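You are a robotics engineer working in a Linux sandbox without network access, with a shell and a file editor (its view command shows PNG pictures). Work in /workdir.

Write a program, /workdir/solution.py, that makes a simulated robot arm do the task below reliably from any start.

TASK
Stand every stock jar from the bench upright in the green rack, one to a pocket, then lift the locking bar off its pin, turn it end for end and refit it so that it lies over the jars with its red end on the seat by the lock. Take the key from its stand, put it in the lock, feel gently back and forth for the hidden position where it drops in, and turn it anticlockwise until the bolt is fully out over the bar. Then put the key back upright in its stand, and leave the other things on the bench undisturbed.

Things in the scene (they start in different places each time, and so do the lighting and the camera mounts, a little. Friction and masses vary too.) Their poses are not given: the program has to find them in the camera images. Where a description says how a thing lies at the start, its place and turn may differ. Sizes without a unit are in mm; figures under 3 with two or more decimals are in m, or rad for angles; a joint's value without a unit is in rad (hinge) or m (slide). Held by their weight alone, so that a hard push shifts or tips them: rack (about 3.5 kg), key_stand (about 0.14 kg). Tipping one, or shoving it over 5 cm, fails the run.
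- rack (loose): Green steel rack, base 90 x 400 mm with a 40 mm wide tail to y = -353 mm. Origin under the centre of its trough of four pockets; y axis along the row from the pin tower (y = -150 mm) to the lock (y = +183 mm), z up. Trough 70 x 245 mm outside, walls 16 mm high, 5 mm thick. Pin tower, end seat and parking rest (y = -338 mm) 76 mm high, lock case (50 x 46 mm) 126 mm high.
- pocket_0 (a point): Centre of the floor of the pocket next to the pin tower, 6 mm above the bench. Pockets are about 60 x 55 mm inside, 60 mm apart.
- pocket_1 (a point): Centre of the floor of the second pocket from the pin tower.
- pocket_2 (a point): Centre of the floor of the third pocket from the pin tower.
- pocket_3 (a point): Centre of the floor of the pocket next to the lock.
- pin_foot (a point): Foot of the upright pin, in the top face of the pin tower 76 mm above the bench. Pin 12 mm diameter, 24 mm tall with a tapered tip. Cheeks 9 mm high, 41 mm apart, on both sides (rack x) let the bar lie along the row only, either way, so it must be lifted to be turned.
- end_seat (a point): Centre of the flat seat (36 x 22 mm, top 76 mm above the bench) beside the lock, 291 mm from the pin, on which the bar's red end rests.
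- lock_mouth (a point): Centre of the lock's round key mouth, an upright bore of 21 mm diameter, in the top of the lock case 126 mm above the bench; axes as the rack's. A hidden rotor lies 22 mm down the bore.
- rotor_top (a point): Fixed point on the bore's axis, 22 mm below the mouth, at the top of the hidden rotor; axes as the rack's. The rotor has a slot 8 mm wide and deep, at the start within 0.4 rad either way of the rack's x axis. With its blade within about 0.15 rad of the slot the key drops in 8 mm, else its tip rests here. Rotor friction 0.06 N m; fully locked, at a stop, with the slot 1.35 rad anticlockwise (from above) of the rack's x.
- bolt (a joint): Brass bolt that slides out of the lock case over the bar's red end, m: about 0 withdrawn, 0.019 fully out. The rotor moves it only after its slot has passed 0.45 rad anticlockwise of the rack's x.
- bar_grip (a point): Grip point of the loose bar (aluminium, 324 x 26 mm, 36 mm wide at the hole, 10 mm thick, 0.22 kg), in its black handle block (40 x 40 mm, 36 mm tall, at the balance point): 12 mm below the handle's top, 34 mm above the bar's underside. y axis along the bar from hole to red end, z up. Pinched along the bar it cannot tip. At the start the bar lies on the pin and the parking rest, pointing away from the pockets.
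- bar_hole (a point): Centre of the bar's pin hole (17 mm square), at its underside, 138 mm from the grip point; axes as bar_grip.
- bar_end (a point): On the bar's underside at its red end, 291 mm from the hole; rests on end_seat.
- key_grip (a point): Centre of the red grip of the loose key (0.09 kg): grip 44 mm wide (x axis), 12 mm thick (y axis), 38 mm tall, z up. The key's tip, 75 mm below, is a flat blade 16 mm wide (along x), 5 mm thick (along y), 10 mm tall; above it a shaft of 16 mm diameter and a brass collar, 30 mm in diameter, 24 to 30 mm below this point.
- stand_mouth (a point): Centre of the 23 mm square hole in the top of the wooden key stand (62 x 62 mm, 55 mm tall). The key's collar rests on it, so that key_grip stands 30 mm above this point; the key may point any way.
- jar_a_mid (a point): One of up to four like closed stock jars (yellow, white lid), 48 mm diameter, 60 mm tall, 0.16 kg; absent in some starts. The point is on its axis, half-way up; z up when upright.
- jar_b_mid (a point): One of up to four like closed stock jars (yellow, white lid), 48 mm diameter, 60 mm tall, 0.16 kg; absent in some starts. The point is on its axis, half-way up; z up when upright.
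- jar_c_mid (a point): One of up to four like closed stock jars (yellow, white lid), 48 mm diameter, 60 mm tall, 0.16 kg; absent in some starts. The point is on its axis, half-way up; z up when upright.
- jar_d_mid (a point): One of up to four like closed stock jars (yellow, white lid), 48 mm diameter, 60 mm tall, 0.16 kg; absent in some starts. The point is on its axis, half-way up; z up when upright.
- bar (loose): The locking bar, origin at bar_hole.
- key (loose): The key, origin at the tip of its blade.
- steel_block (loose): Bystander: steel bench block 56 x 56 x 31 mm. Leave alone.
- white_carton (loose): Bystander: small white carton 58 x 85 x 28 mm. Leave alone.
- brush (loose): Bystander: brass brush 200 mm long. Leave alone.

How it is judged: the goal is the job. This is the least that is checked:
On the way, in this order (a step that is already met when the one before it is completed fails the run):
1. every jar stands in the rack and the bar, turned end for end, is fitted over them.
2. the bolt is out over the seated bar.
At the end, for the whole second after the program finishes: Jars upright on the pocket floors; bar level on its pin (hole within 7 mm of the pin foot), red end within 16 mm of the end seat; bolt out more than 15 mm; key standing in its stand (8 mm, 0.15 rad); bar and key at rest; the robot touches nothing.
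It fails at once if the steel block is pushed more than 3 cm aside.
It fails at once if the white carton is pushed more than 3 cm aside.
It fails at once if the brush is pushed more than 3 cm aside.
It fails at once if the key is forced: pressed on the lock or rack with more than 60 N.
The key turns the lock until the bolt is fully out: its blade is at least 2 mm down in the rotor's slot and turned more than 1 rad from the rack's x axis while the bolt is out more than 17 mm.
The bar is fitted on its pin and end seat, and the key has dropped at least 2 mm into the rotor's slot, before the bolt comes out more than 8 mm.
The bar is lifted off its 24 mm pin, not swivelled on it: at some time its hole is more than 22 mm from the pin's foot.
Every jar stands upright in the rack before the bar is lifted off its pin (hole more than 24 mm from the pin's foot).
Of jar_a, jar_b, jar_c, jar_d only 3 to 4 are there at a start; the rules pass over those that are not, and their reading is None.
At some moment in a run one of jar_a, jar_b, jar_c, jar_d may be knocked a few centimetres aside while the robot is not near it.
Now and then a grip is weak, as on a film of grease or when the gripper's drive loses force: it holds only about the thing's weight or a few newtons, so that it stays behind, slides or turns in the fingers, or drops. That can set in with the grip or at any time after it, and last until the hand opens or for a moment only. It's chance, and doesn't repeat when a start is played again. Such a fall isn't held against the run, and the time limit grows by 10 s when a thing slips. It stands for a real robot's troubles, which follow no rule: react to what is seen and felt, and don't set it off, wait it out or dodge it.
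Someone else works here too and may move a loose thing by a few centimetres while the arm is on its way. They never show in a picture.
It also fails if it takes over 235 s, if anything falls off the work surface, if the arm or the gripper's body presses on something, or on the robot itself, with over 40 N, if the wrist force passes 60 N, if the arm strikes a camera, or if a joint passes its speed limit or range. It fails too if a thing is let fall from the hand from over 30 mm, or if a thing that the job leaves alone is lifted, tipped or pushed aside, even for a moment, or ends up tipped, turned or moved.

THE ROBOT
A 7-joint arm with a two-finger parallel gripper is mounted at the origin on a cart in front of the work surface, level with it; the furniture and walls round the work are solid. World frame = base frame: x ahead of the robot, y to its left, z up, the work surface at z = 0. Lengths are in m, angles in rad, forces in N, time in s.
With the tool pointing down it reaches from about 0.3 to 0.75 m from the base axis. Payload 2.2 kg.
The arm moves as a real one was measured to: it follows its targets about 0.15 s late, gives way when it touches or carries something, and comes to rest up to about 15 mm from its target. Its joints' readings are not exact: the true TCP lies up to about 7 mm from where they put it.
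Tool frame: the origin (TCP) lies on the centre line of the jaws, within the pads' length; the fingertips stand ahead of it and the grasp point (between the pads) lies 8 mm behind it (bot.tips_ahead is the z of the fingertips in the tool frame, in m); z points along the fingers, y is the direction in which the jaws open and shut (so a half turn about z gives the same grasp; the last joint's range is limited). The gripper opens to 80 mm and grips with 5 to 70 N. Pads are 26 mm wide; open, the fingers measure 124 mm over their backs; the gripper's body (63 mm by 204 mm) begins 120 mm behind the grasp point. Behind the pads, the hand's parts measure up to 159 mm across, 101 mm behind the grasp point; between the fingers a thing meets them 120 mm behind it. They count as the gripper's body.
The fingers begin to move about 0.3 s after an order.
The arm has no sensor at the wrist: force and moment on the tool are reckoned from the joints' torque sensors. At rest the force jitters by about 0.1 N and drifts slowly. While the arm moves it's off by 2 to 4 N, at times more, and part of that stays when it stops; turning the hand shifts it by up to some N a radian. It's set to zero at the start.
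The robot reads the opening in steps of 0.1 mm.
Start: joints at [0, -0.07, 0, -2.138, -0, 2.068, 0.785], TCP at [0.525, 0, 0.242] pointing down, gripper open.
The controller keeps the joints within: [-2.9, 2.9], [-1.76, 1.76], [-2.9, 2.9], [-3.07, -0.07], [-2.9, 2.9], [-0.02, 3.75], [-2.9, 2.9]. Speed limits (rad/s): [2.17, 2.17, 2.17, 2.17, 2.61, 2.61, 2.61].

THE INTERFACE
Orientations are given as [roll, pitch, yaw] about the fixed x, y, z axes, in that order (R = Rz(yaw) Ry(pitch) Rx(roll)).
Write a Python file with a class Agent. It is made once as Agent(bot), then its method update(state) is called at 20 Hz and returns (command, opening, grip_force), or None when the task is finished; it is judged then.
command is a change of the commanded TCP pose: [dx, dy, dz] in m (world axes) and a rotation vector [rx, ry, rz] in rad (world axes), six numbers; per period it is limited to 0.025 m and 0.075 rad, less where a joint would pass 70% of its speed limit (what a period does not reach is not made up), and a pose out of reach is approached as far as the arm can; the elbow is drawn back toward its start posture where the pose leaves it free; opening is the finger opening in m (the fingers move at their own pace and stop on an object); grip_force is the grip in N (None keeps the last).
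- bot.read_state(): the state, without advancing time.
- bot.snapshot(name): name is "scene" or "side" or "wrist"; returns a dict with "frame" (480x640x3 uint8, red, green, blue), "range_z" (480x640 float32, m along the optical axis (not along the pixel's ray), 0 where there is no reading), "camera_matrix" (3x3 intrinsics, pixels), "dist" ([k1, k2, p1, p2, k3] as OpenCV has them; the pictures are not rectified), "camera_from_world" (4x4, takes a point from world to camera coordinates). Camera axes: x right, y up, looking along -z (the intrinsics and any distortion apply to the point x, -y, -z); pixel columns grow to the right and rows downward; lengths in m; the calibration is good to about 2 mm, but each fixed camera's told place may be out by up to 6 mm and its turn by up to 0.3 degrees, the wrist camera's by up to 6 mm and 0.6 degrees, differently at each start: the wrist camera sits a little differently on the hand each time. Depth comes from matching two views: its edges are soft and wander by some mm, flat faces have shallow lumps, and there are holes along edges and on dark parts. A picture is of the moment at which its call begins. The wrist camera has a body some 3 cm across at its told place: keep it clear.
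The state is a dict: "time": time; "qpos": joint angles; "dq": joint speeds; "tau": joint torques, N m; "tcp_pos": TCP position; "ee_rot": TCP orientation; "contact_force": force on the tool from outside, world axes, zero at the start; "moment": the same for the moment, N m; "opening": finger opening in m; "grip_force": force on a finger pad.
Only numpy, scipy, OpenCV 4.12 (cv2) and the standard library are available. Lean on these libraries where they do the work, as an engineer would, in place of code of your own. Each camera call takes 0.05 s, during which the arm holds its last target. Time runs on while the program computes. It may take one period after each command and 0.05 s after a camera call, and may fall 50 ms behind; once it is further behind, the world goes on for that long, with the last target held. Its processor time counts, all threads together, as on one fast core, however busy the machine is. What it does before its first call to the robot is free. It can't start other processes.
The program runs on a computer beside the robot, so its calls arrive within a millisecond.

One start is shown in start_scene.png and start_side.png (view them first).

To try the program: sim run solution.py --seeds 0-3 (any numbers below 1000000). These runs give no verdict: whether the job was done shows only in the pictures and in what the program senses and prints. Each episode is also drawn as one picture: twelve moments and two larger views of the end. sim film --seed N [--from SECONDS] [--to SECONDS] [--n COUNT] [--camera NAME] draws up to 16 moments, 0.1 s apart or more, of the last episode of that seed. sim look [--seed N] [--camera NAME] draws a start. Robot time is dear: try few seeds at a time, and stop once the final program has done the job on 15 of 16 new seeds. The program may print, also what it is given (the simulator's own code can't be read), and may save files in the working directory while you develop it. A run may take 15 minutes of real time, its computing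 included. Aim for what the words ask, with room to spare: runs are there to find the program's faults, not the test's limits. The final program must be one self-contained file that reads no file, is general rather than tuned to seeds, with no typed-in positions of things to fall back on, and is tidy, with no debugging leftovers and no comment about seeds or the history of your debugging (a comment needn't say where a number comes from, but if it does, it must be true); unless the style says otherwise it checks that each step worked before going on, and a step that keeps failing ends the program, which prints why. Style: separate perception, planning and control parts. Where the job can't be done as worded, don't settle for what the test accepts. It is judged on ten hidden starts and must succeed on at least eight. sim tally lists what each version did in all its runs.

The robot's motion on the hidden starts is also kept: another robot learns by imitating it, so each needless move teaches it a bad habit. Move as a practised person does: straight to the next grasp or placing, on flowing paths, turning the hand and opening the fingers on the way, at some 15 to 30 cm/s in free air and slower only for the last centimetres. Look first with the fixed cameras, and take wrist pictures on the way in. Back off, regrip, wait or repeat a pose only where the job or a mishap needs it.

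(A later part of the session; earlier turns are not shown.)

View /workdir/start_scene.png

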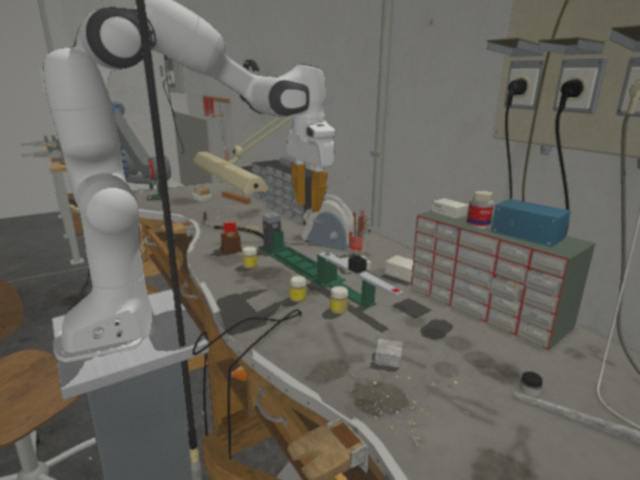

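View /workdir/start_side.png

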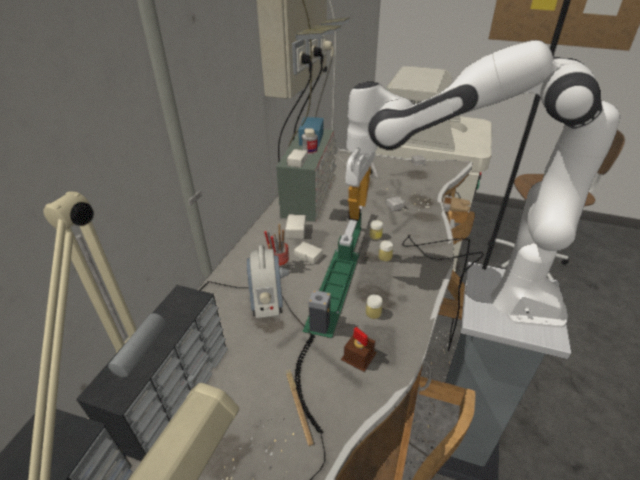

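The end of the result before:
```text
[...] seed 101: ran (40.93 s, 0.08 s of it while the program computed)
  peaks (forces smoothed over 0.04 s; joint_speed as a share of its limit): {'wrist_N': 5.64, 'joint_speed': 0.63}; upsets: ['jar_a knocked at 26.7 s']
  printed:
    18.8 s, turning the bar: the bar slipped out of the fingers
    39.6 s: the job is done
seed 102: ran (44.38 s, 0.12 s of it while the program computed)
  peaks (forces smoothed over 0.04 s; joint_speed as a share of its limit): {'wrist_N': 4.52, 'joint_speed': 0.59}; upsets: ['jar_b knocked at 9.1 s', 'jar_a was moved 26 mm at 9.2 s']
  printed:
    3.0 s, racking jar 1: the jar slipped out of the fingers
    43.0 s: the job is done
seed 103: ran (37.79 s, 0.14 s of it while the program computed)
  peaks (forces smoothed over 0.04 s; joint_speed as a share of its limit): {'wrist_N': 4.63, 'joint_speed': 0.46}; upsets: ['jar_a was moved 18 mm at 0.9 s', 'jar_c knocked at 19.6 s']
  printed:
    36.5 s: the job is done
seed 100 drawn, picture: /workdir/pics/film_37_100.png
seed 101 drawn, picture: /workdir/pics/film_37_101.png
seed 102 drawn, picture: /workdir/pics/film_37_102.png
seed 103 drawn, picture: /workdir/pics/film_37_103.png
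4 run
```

```bash
cd /workdir && cat > dev/ends.py <<'E'
import sys,glob,os,cv2,numpy as np
from util import tile
ims=[]
for s in sys.argv[1:]:
    im=cv2.imread(max(glob.glob(f'pics/film_*_{s}.png'),key=os.path.getmtime))
    a=cv2.resize(im[675+110:675+390,600+190:600+470],(560,560),interpolation=cv2.INTER_CUBIC)
    b=cv2.resize(im[675:1125,75:525],(280,280),interpolation=cv2.INTER_AREA); c=cv2.resize(im[450+75:450+175,900+90:900+190],(280,280),interpolation=cv2.INTER_CUBIC)
    o=np.hstack([a,np.vstack([b,c])]); cv2.putText(o,s,(5,25),0,.9,(0,255,255),2); ims.append(o)
tile(ims,'pics/e.png',2)
E
python3 dev/ends.py 100 101 102 103
```

View /workdir/pics/e.png

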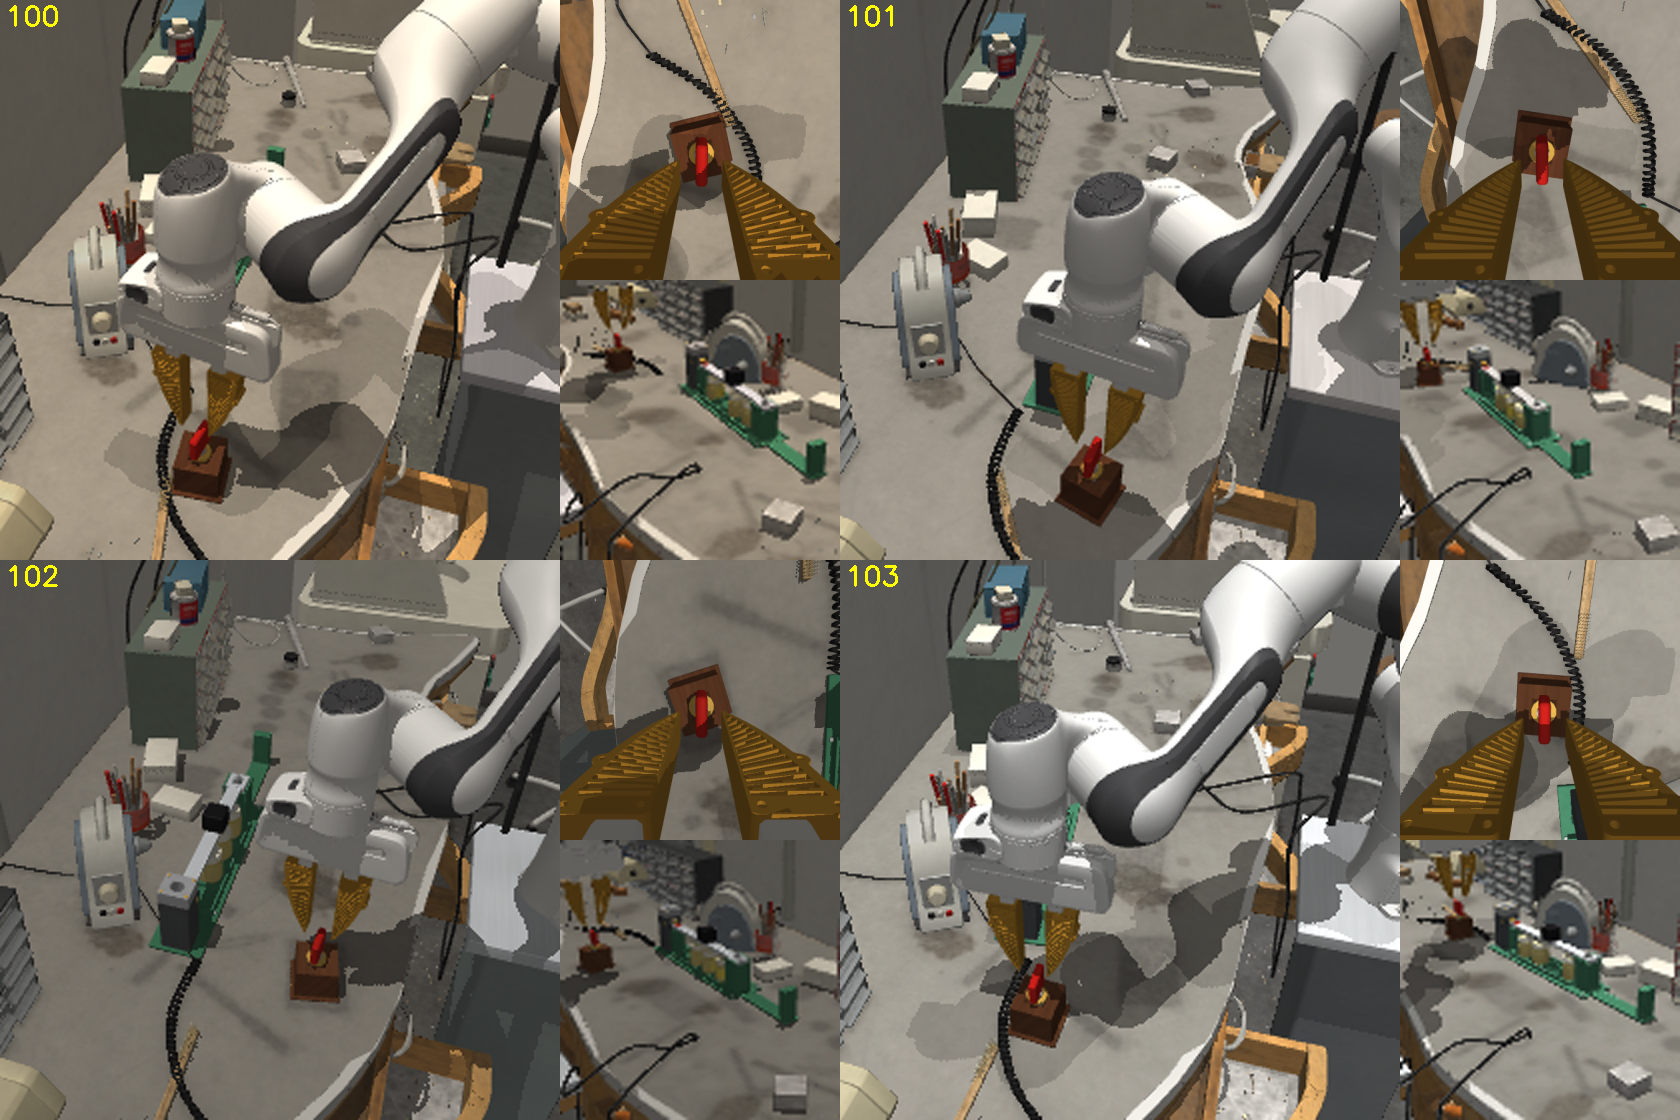

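```bash
cd /workdir && sim run solution.py --seeds 104-107; sim film --seed 100 --from 43 --n 1 --camera scene; python3 -c "
import cv2,glob,os; f=max(glob.glob('pics/part_*'),key=os.path.getmtime); print(f,cv2.imread(f).shape)"
```

```text
seed 104: ran (43.36 s, 0.16 s of it while the program computed)
  peaks (forces smoothed over 0.04 s; joint_speed as a share of its limit): {'wrist_N': 4.51, 'joint_speed': 0.59}; upsets: ['jar_a knocked at 24.3 s']
  printed:
    42.0 s: the job is done
seed 105: ran (37.68 s, 0.12 s of it while the program computed)
  peaks (forces smoothed over 0.04 s; joint_speed as a share of its limit): {'wrist_N': 5.57, 'joint_speed': 0.48}; upsets: ['jar_a was moved 29 mm at 1.3 s', 'jar_b knocked at 24.4 s']
  printed:
    36.3 s: the job is done
seed 106: ran (43.93 s, 0.13 s of it while the program computed)
  peaks (forces smoothed over 0.04 s; joint_speed as a share of its limit): {'wrist_N': 8.14, 'joint_speed': 0.45}; upsets: ['jar_b knocked at 38.9 s']
  printed:
    42.6 s: the job is done
seed 107: ran (42.26 s, 0.11 s of it while the program computed)
  peaks (forces smoothed over 0.04 s; joint_speed as a share of its limit): {'wrist_N': 6.01, 'joint_speed': 0.48}
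  printed:
    40.9 s: the job is done
seed 104 drawn, picture: /workdir/pics/film_41_104.png
seed 105 drawn, picture: /workdir/pics/film_41_105.png
seed 106 drawn, picture: /workdir/pics/film_41_106.png
seed 107 drawn, picture: /workdir/pics/film_41_107.png
4 run
picture: /workdir/pics/part_3_100.png
pics/part_3_100.png (450, 1200, 3)
```

```bash
cd /workdir && cat > dev/last.py <<'E'
import sys,subprocess,cv2,re
from util import tile
ims=[]
for a in sys.argv[1:]:
    s,t=a.split(':'); o=subprocess.run(f'sim film --seed {s} --from {t} --n 1 --camera scene',shell=True,capture_output=True,text=True).stdout
    im=cv2.imread(re.search(r'/\S+png',o).group(0)); im=cv2.resize(im[170:335,195:415],(880,660),interpolation=cv2.INTER_CUBIC); cv2.putText(im,s,(5,25),0,.9,(0,255,255),2); ims.append(im)
tile(ims,'pics/e.png',2)
E
python3 dev/last.py 100:43 101:40.5 102:44 103:37.4; cp pics/e.png pics/e1.png; python3 dev/last.py 104:43 105:37.3 106:43.5 107:41.9
```

View /workdir/pics/e1.png

View /workdir/pics/e.png

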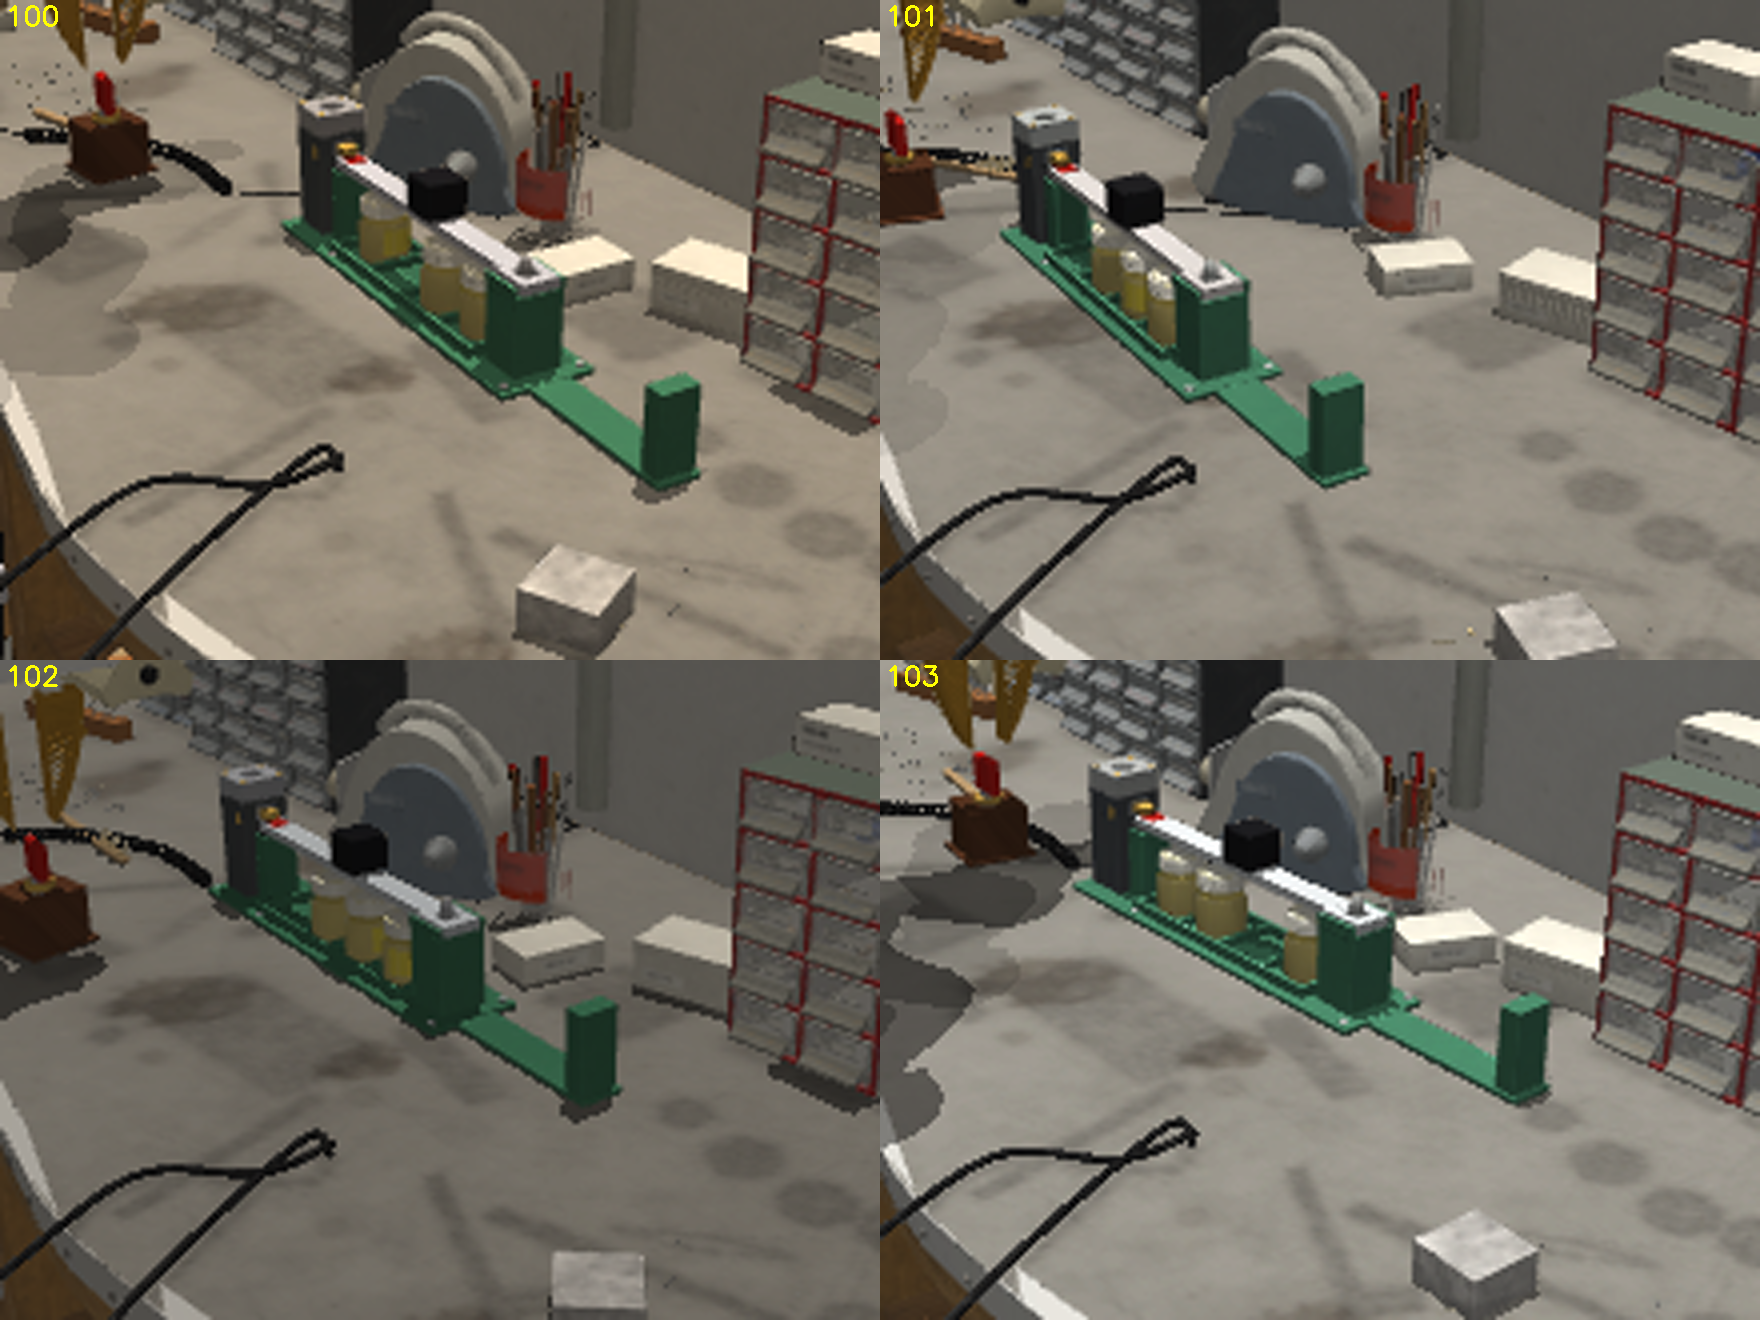

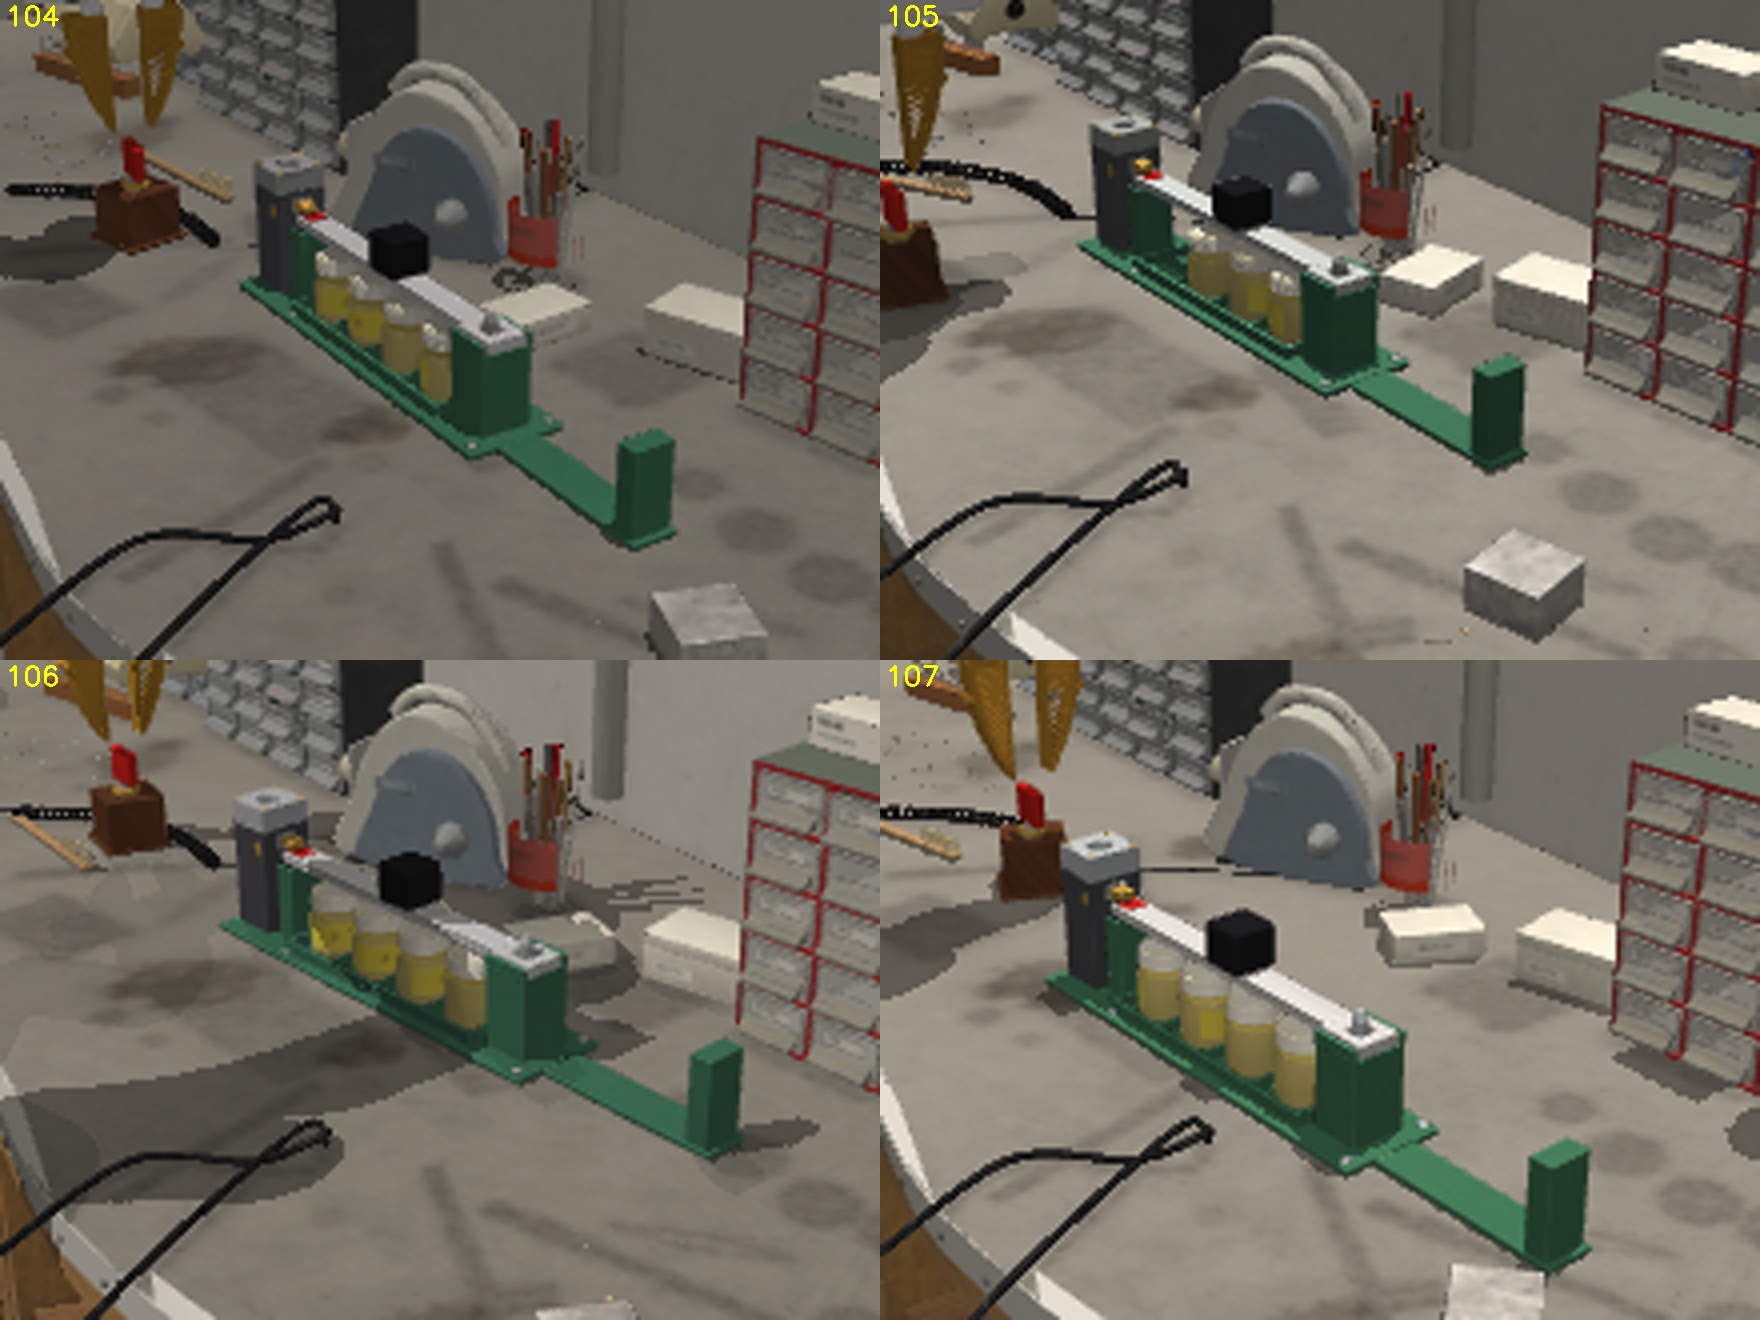

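```bash
cd /workdir && sim run solution.py --seeds 108-111; cat > /tmp/b.py <<'E'
import sys; sys.path.append('dev')
from pt import *
log,shots,fits=load('86448'); rack=[f[3][0] for f in fits if f[1]=='RACK' and f[3] and shots[f[0]]['name']=='wrist'][-1]
ims=[];seen=set()
for i,n,g,f,vp,hand in fits:
    s=shots[i]
    if s['name']!='wrist' or i in seen or not 37<s['state']['time']<42: continue
    seen.add(i); v=View(s,Lens(s,1),vp); p=v.in_frame(rack)
    m=(np.abs(p[:,0])<.02)&(p[:,1]>.12)&(p[:,1]<.159)&(p[:,2]>.089)&(p[:,2]<.11)&(v.colours&(BRASS|YELLOW|WOOD)>0)
    print(round(s['state']['time'],1),m.sum(),np.percentile(p[m,1],[1,5,50])*1000 if m.sum() else '')
    im=v.rgb[...,::-1].copy()
    for y,c in((.141,(0,255,0)),(.145,(0,0,255))):
        u=v.lens.pixels(apply(inverse(vp)@rack,[[-.02,y,.096],[.02,y,.096]])).astype(int); cv2.line(im,tuple(u[0]),tuple(u[1]),c,1)
    ims.append(im)
tile(ims,'pics/b.png')
E
python3 /tmp/b.py
```

View /workdir/pics/b.png

```text
seed 108: ran (47.08 s, 0.28 s of it while the program computed)
  peaks (forces smoothed over 0.04 s; joint_speed as a share of its limit): {'wrist_N': 5.34, 'joint_speed': 0.46}; upsets: ['jar_a was moved 27 mm at 13.5 s', 'jar_b knocked at 45.1 s']
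  printed:
    3.2 s, racking jar 1: the jar slipped out of the fingers
    45.7 s: the job is done
seed 109: ran (37.88 s, 0.07 s of it while the program computed)
  peaks (forces smoothed over 0.04 s; joint_speed as a share of its limit): {'wrist_N': 5.38, 'joint_speed': 0.62}
  printed:
    36.5 s: the job is done
seed 110: ran (38.18 s, 0.13 s of it while the program computed)
  peaks (forces smoothed over 0.04 s; joint_speed as a share of its limit): {'wrist_N': 5.5, 'joint_speed': 0.5}
  printed:
    16.5 s, turning the bar: the bar slipped out of the fingers
    36.9 s: the job is done
seed 111: ran (38.98 s, 0.17 s of it while the program computed)
  peaks (forces smoothed over 0.04 s; joint_speed as a share of its limit): {'wrist_N': 5.36, 'joint_speed': 0.48}; upsets: ['jar_b knocked at 11.2 s']
  printed:
    37.7 s: the job is done
seed 108 drawn, picture: /workdir/pics/film_45_108.png
seed 109 drawn, picture: /workdir/pics/film_45_109.png
seed 110 drawn, picture: /workdir/pics/film_45_110.png
seed 111 drawn, picture: /workdir/pics/film_45_111.png
4 run
37.7 17 [139.87 140.42 143.62]
39.1 0 
39.5 0 
39.9 0 
41.2 0 
41.6 0
```

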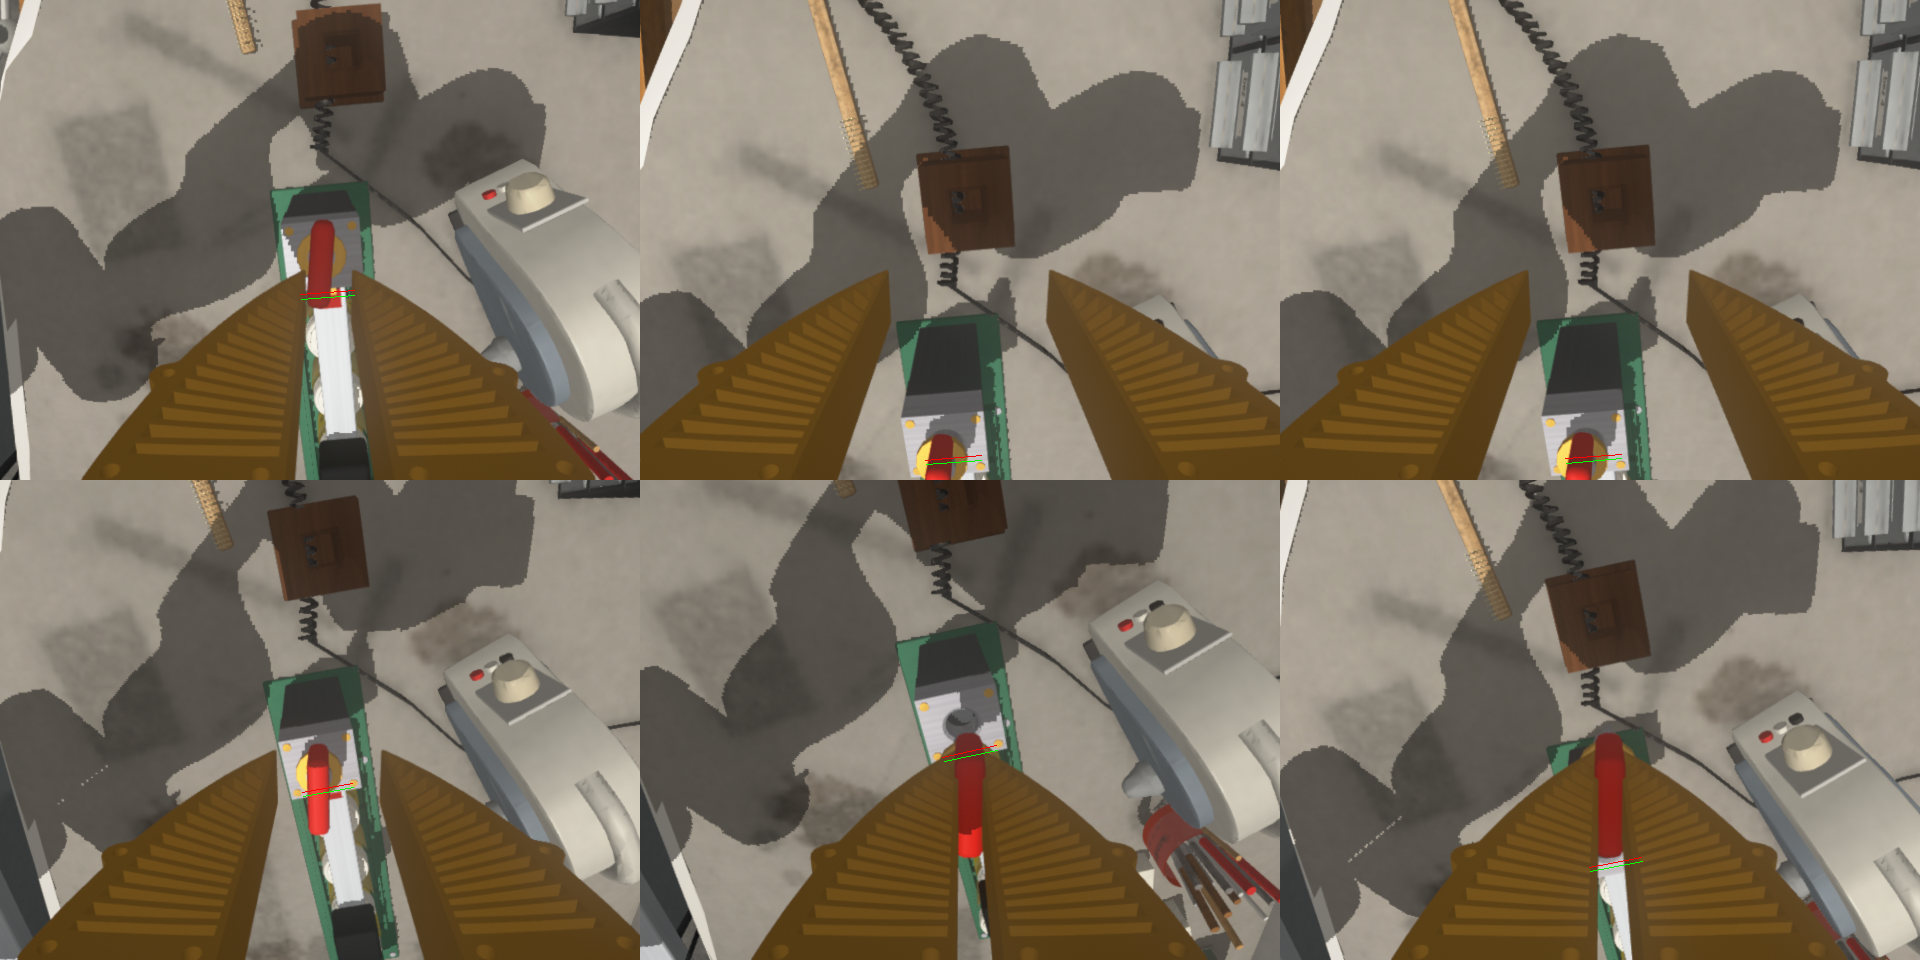

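```bash
cd /workdir && sim run solution.py --seeds 112-115
```

```text
seed 112: ran (61.28 s, 0.38 s of it while the program computed)
  peaks (forces smoothed over 0.04 s; joint_speed as a share of its limit): {'wrist_N': 12.37, 'joint_speed': 0.59}; upsets: ['jar_a knocked at 47.7 s']
  printed:
    19.8 s, racking jar 4: the jar slipped out of the fingers
    46.4 s, locking: the key does not drop into the slot
    48.1 s, locking: a finger came down on something at the key
    59.9 s: the job is done
seed 113: ran (43.23 s, 0.17 s of it while the program computed)
  peaks (forces smoothed over 0.04 s; joint_speed as a share of its limit): {'wrist_N': 5.71, 'joint_speed': 0.58}
  printed:
    41.8 s: the job is done
seed 114: ran (45.13 s, 0.18 s of it while the program computed)
  peaks (forces smoothed over 0.04 s; joint_speed as a share of its limit): {'wrist_N': 5.56, 'joint_speed': 0.61}; upsets: ['jar_a knocked at 11.2 s']
  printed:
    43.7 s: the job is done
seed 115: ran (42.19 s, 0.19 s of it while the program computed)
  peaks (forces smoothed over 0.04 s; joint_speed as a share of its limit): {'wrist_N': 5.62, 'joint_speed': 0.48}; upsets: ['jar_a knocked at 28.5 s']
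  printed:
    40.9 s: the job is done
seed 112 drawn, picture: /workdir/pics/film_49_112.png
seed 113 drawn, picture: /workdir/pics/film_49_113.png
seed 114 drawn, picture: /workdir/pics/film_49_114.png
seed 115 drawn, picture: /workdir/pics/film_49_115.png
4 run
```

```bash
cd /workdir && python3 dev/last.py 108:46.7 109:37.5 110:37.8 111:38.6; cp pics/e.png pics/e1.png; python3 dev/last.py 112:60.9 113:42.9 114:44.8 115:41.8; cp $(sim film --seed 112 --from 34 --to 56 --n 16 --camera wrist | grep -o '/.*png') pics/f.png; sim tally | tail -4
```

View /workdir/pics/e1.png

View /workdir/pics/e.png

View /workdir/pics/f.png

```text
version 17, dev/faulty.py: 1 runs, on seeds 13; peak wrist force 9 N, highest fall 144 mm, largest shift of a thing to be left alone 0 mm
version 18, dev/faulty.py: 1 runs, on seeds 14; peak wrist force 7 N, highest fall 43 mm, largest shift of a thing to be left alone 0 mm
version 19, dev/faulty.py: 1 runs, on seeds 14; peak wrist force 17 N, highest fall 23 mm, largest shift of a thing to be left alone 0 mm
version 20, solution.py as it stands: 16 runs, on seeds 100-115; peak wrist force 12 N, highest fall 0 mm, largest shift of a thing to be left alone 0 mm
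```

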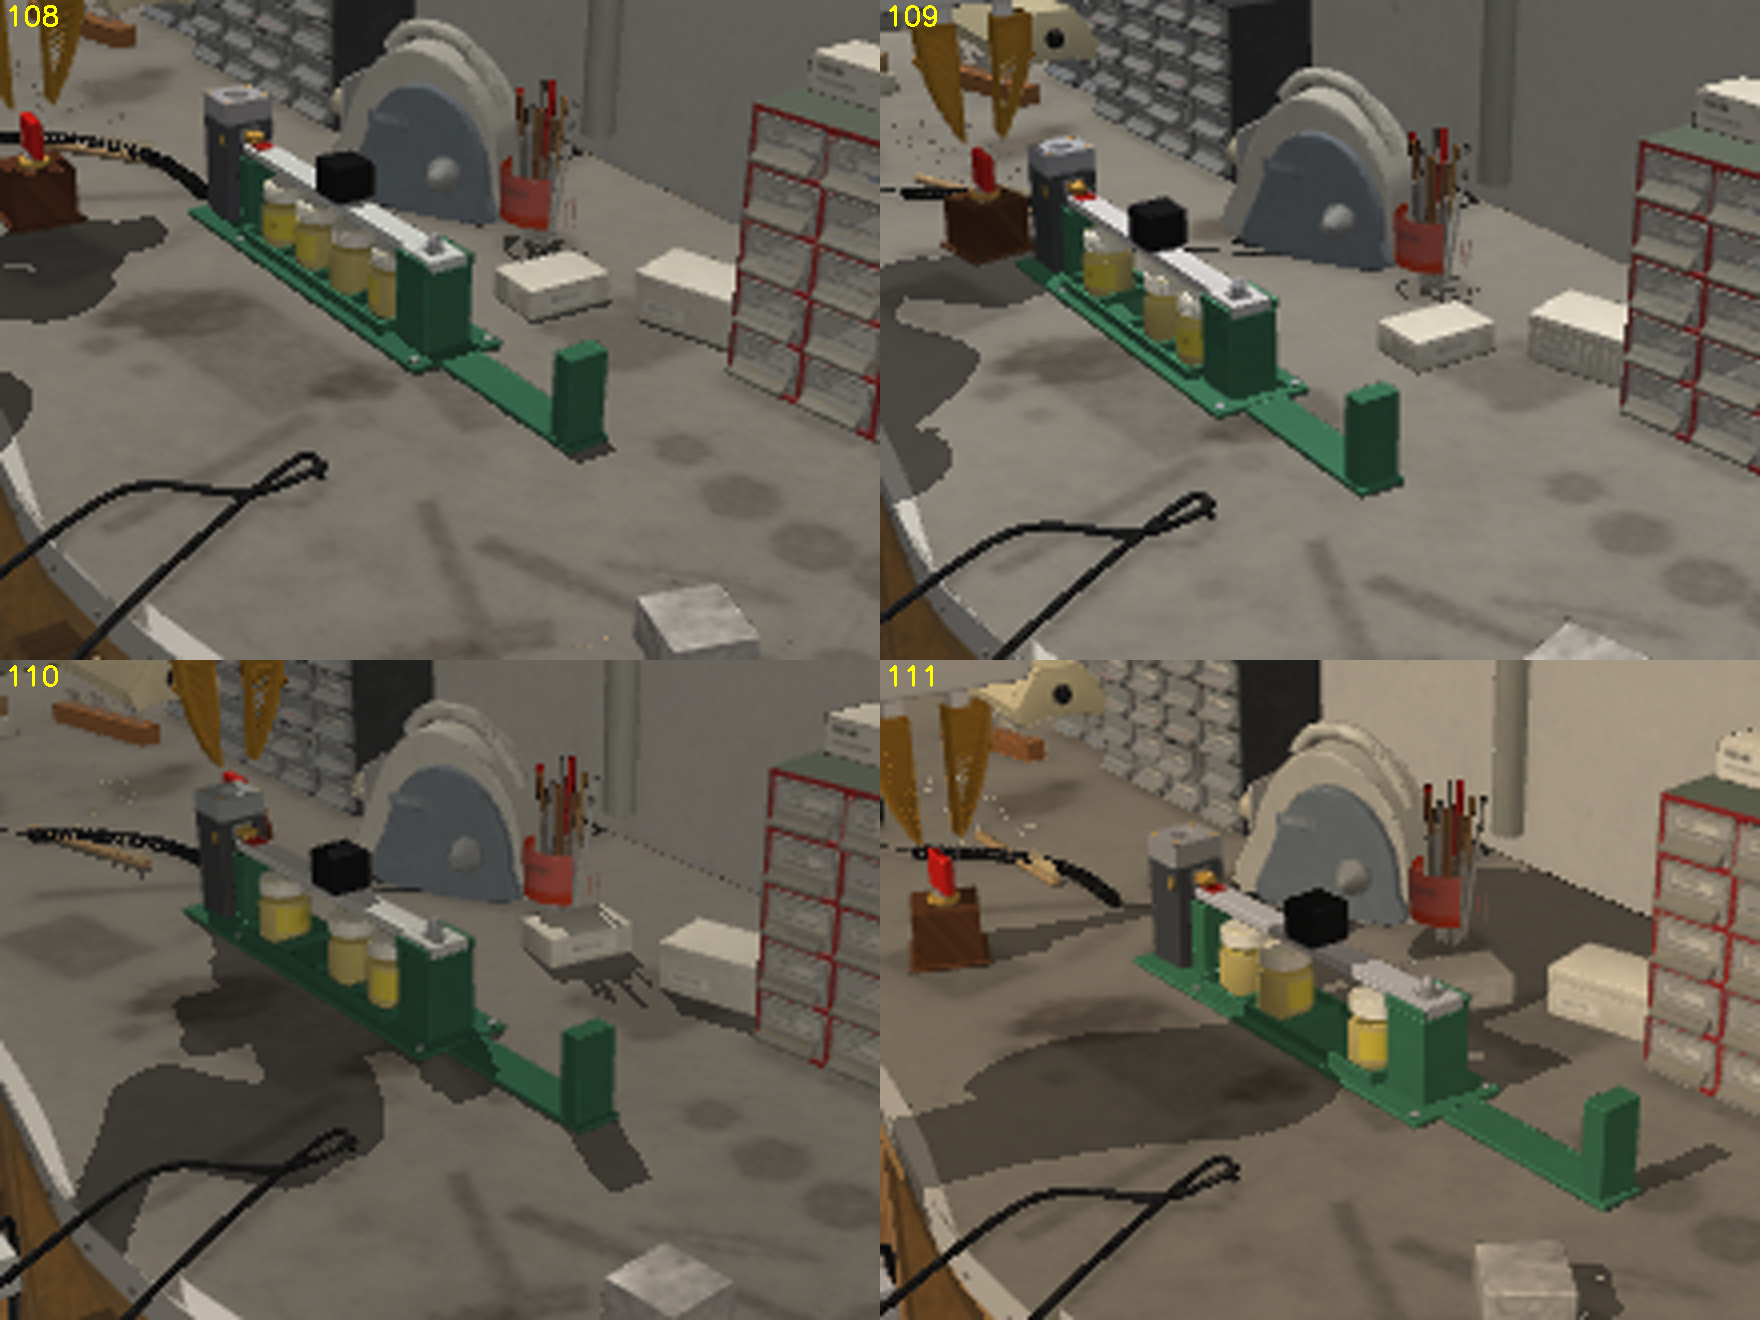

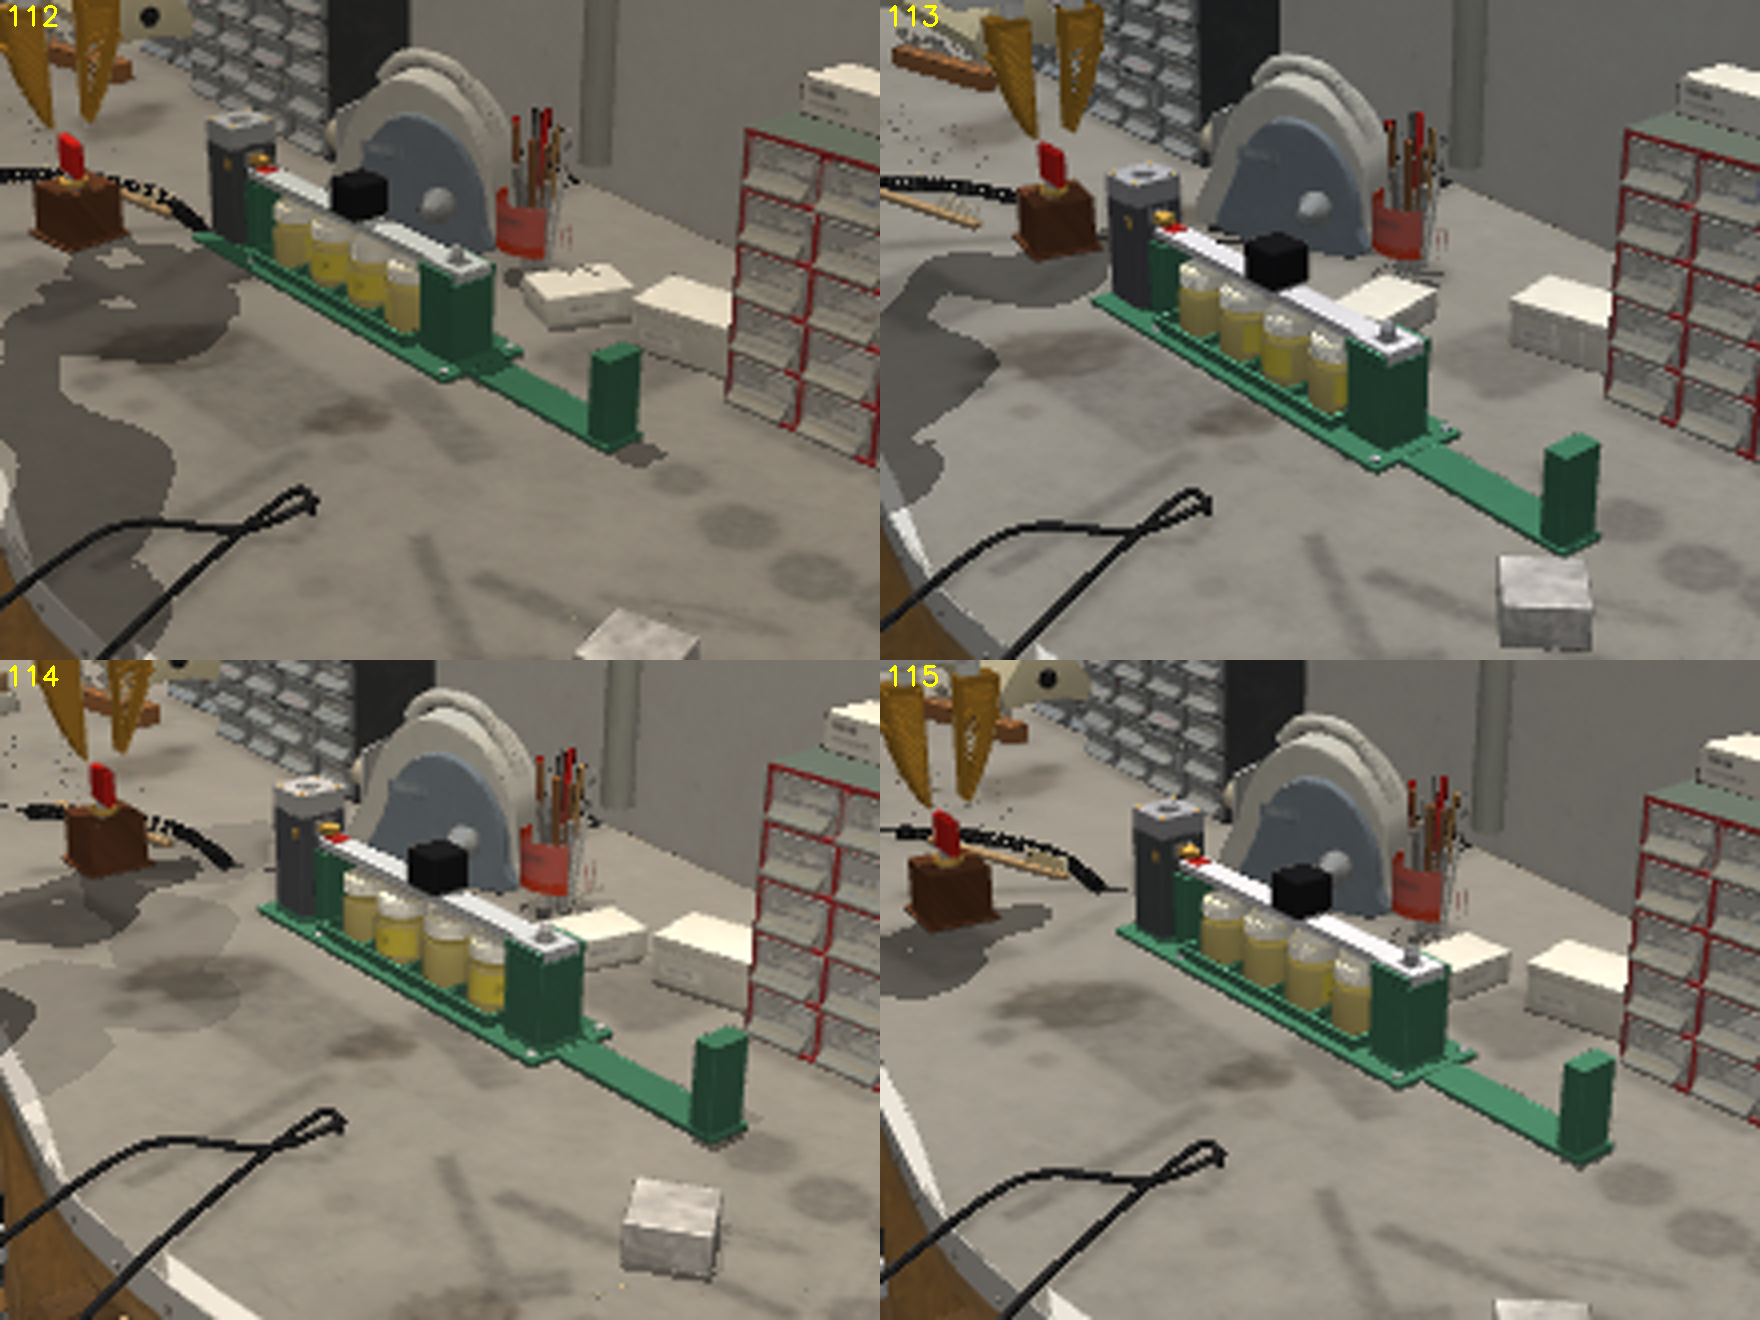

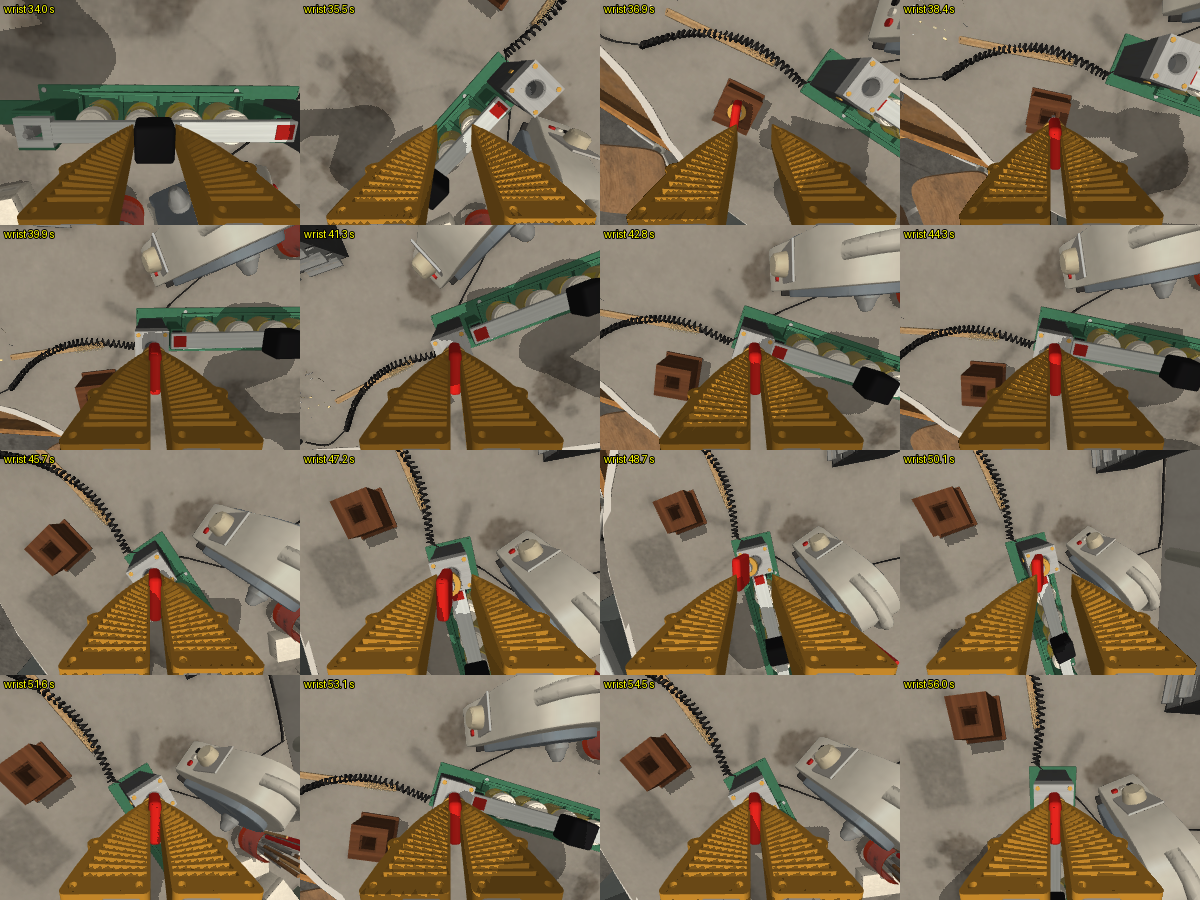

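```bash
cd /workdir && python3 dev/ends.py 110 112; grep -n -i "seed\|debug\|open(\|pickle\|TODO" solution.py; grep -n "print(" solution.py; wc -l solution.py; sim tally | tail -14
```

View /workdir/pics/e.png

```text
1672:                print(f"{self.arm.time:.1f} s, {stage}: {mishap}")
2018:            print(f"{self.arm.time:.1f} s: the job is done")
2021:            print(f"{self.arm.time:.1f} s: giving up: {reason}")
2023 solution.py
versions 1-8: 20 runs
version 9, dev/faulty.py: 1 runs, on seeds 9; peak wrist force 12 N, highest fall 1 mm, largest shift of a thing to be left alone 0 mm
version 10, dev/faulty.py: 1 runs, on seeds 9; peak wrist force 5 N, highest fall 26 mm, largest shift of a thing to be left alone 0 mm
version 11, dev/faulty.py: 1 runs, on seeds 9; peak wrist force 9 N, highest fall 125 mm, largest shift of a thing to be left alone 0 mm
version 12, dev/faulty.py: 3 runs, on seeds 9-11; peak wrist force 4 N, highest fall 125 mm, largest shift of a thing to be left alone 0 mm
version 13, dev/faulty.py: 1 runs, on seeds 10; peak wrist force 55 N, highest fall 111 mm, largest shift of a thing to be left alone 0 mm
version 14, dev/faulty.py: 1 runs, on seeds 12; peak wrist force 56 N, highest fall 46 mm, largest shift of a thing to be left alone 0 mm
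version 15, dev/faulty.py: 1 runs, on seeds 12; peak wrist force 3 N, highest fall 73 mm, largest shift of a thing to be left alone 0 mm
version 16, dev/faulty.py: 1 runs, on seeds 12; peak wrist force 12 N, highest fall 86 mm, largest shift of a thing to be left alone 0 mm
version 17, dev/faulty.py: 1 runs, on seeds 13; peak wrist force 9 N, highest fall 144 mm, largest shift of a thing to be left alone 0 mm
version 18, dev/faulty.py: 1 runs, on seeds 14; peak wrist force 7 N, highest fall 43 mm, largest shift of a thing to be left alone 0 mm
version 19, dev/faulty.py: 1 runs, on seeds 14; peak wrist force 17 N, highest fall 23 mm, largest shift of a thing to be left alone 0 mm
version 20, solution.py as it stands: 16 runs, on seeds 100-115; peak wrist force 12 N, highest fall 0 mm, largest shift of a thing to be left alone 0 mm
```

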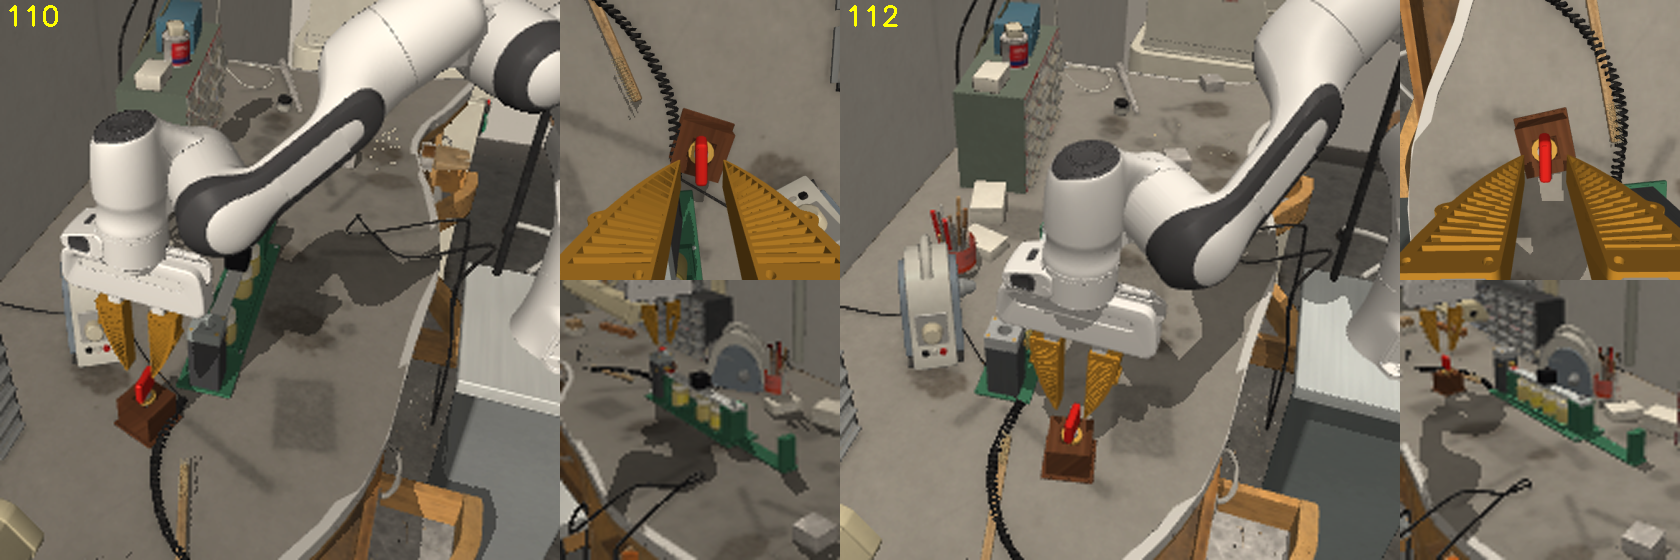

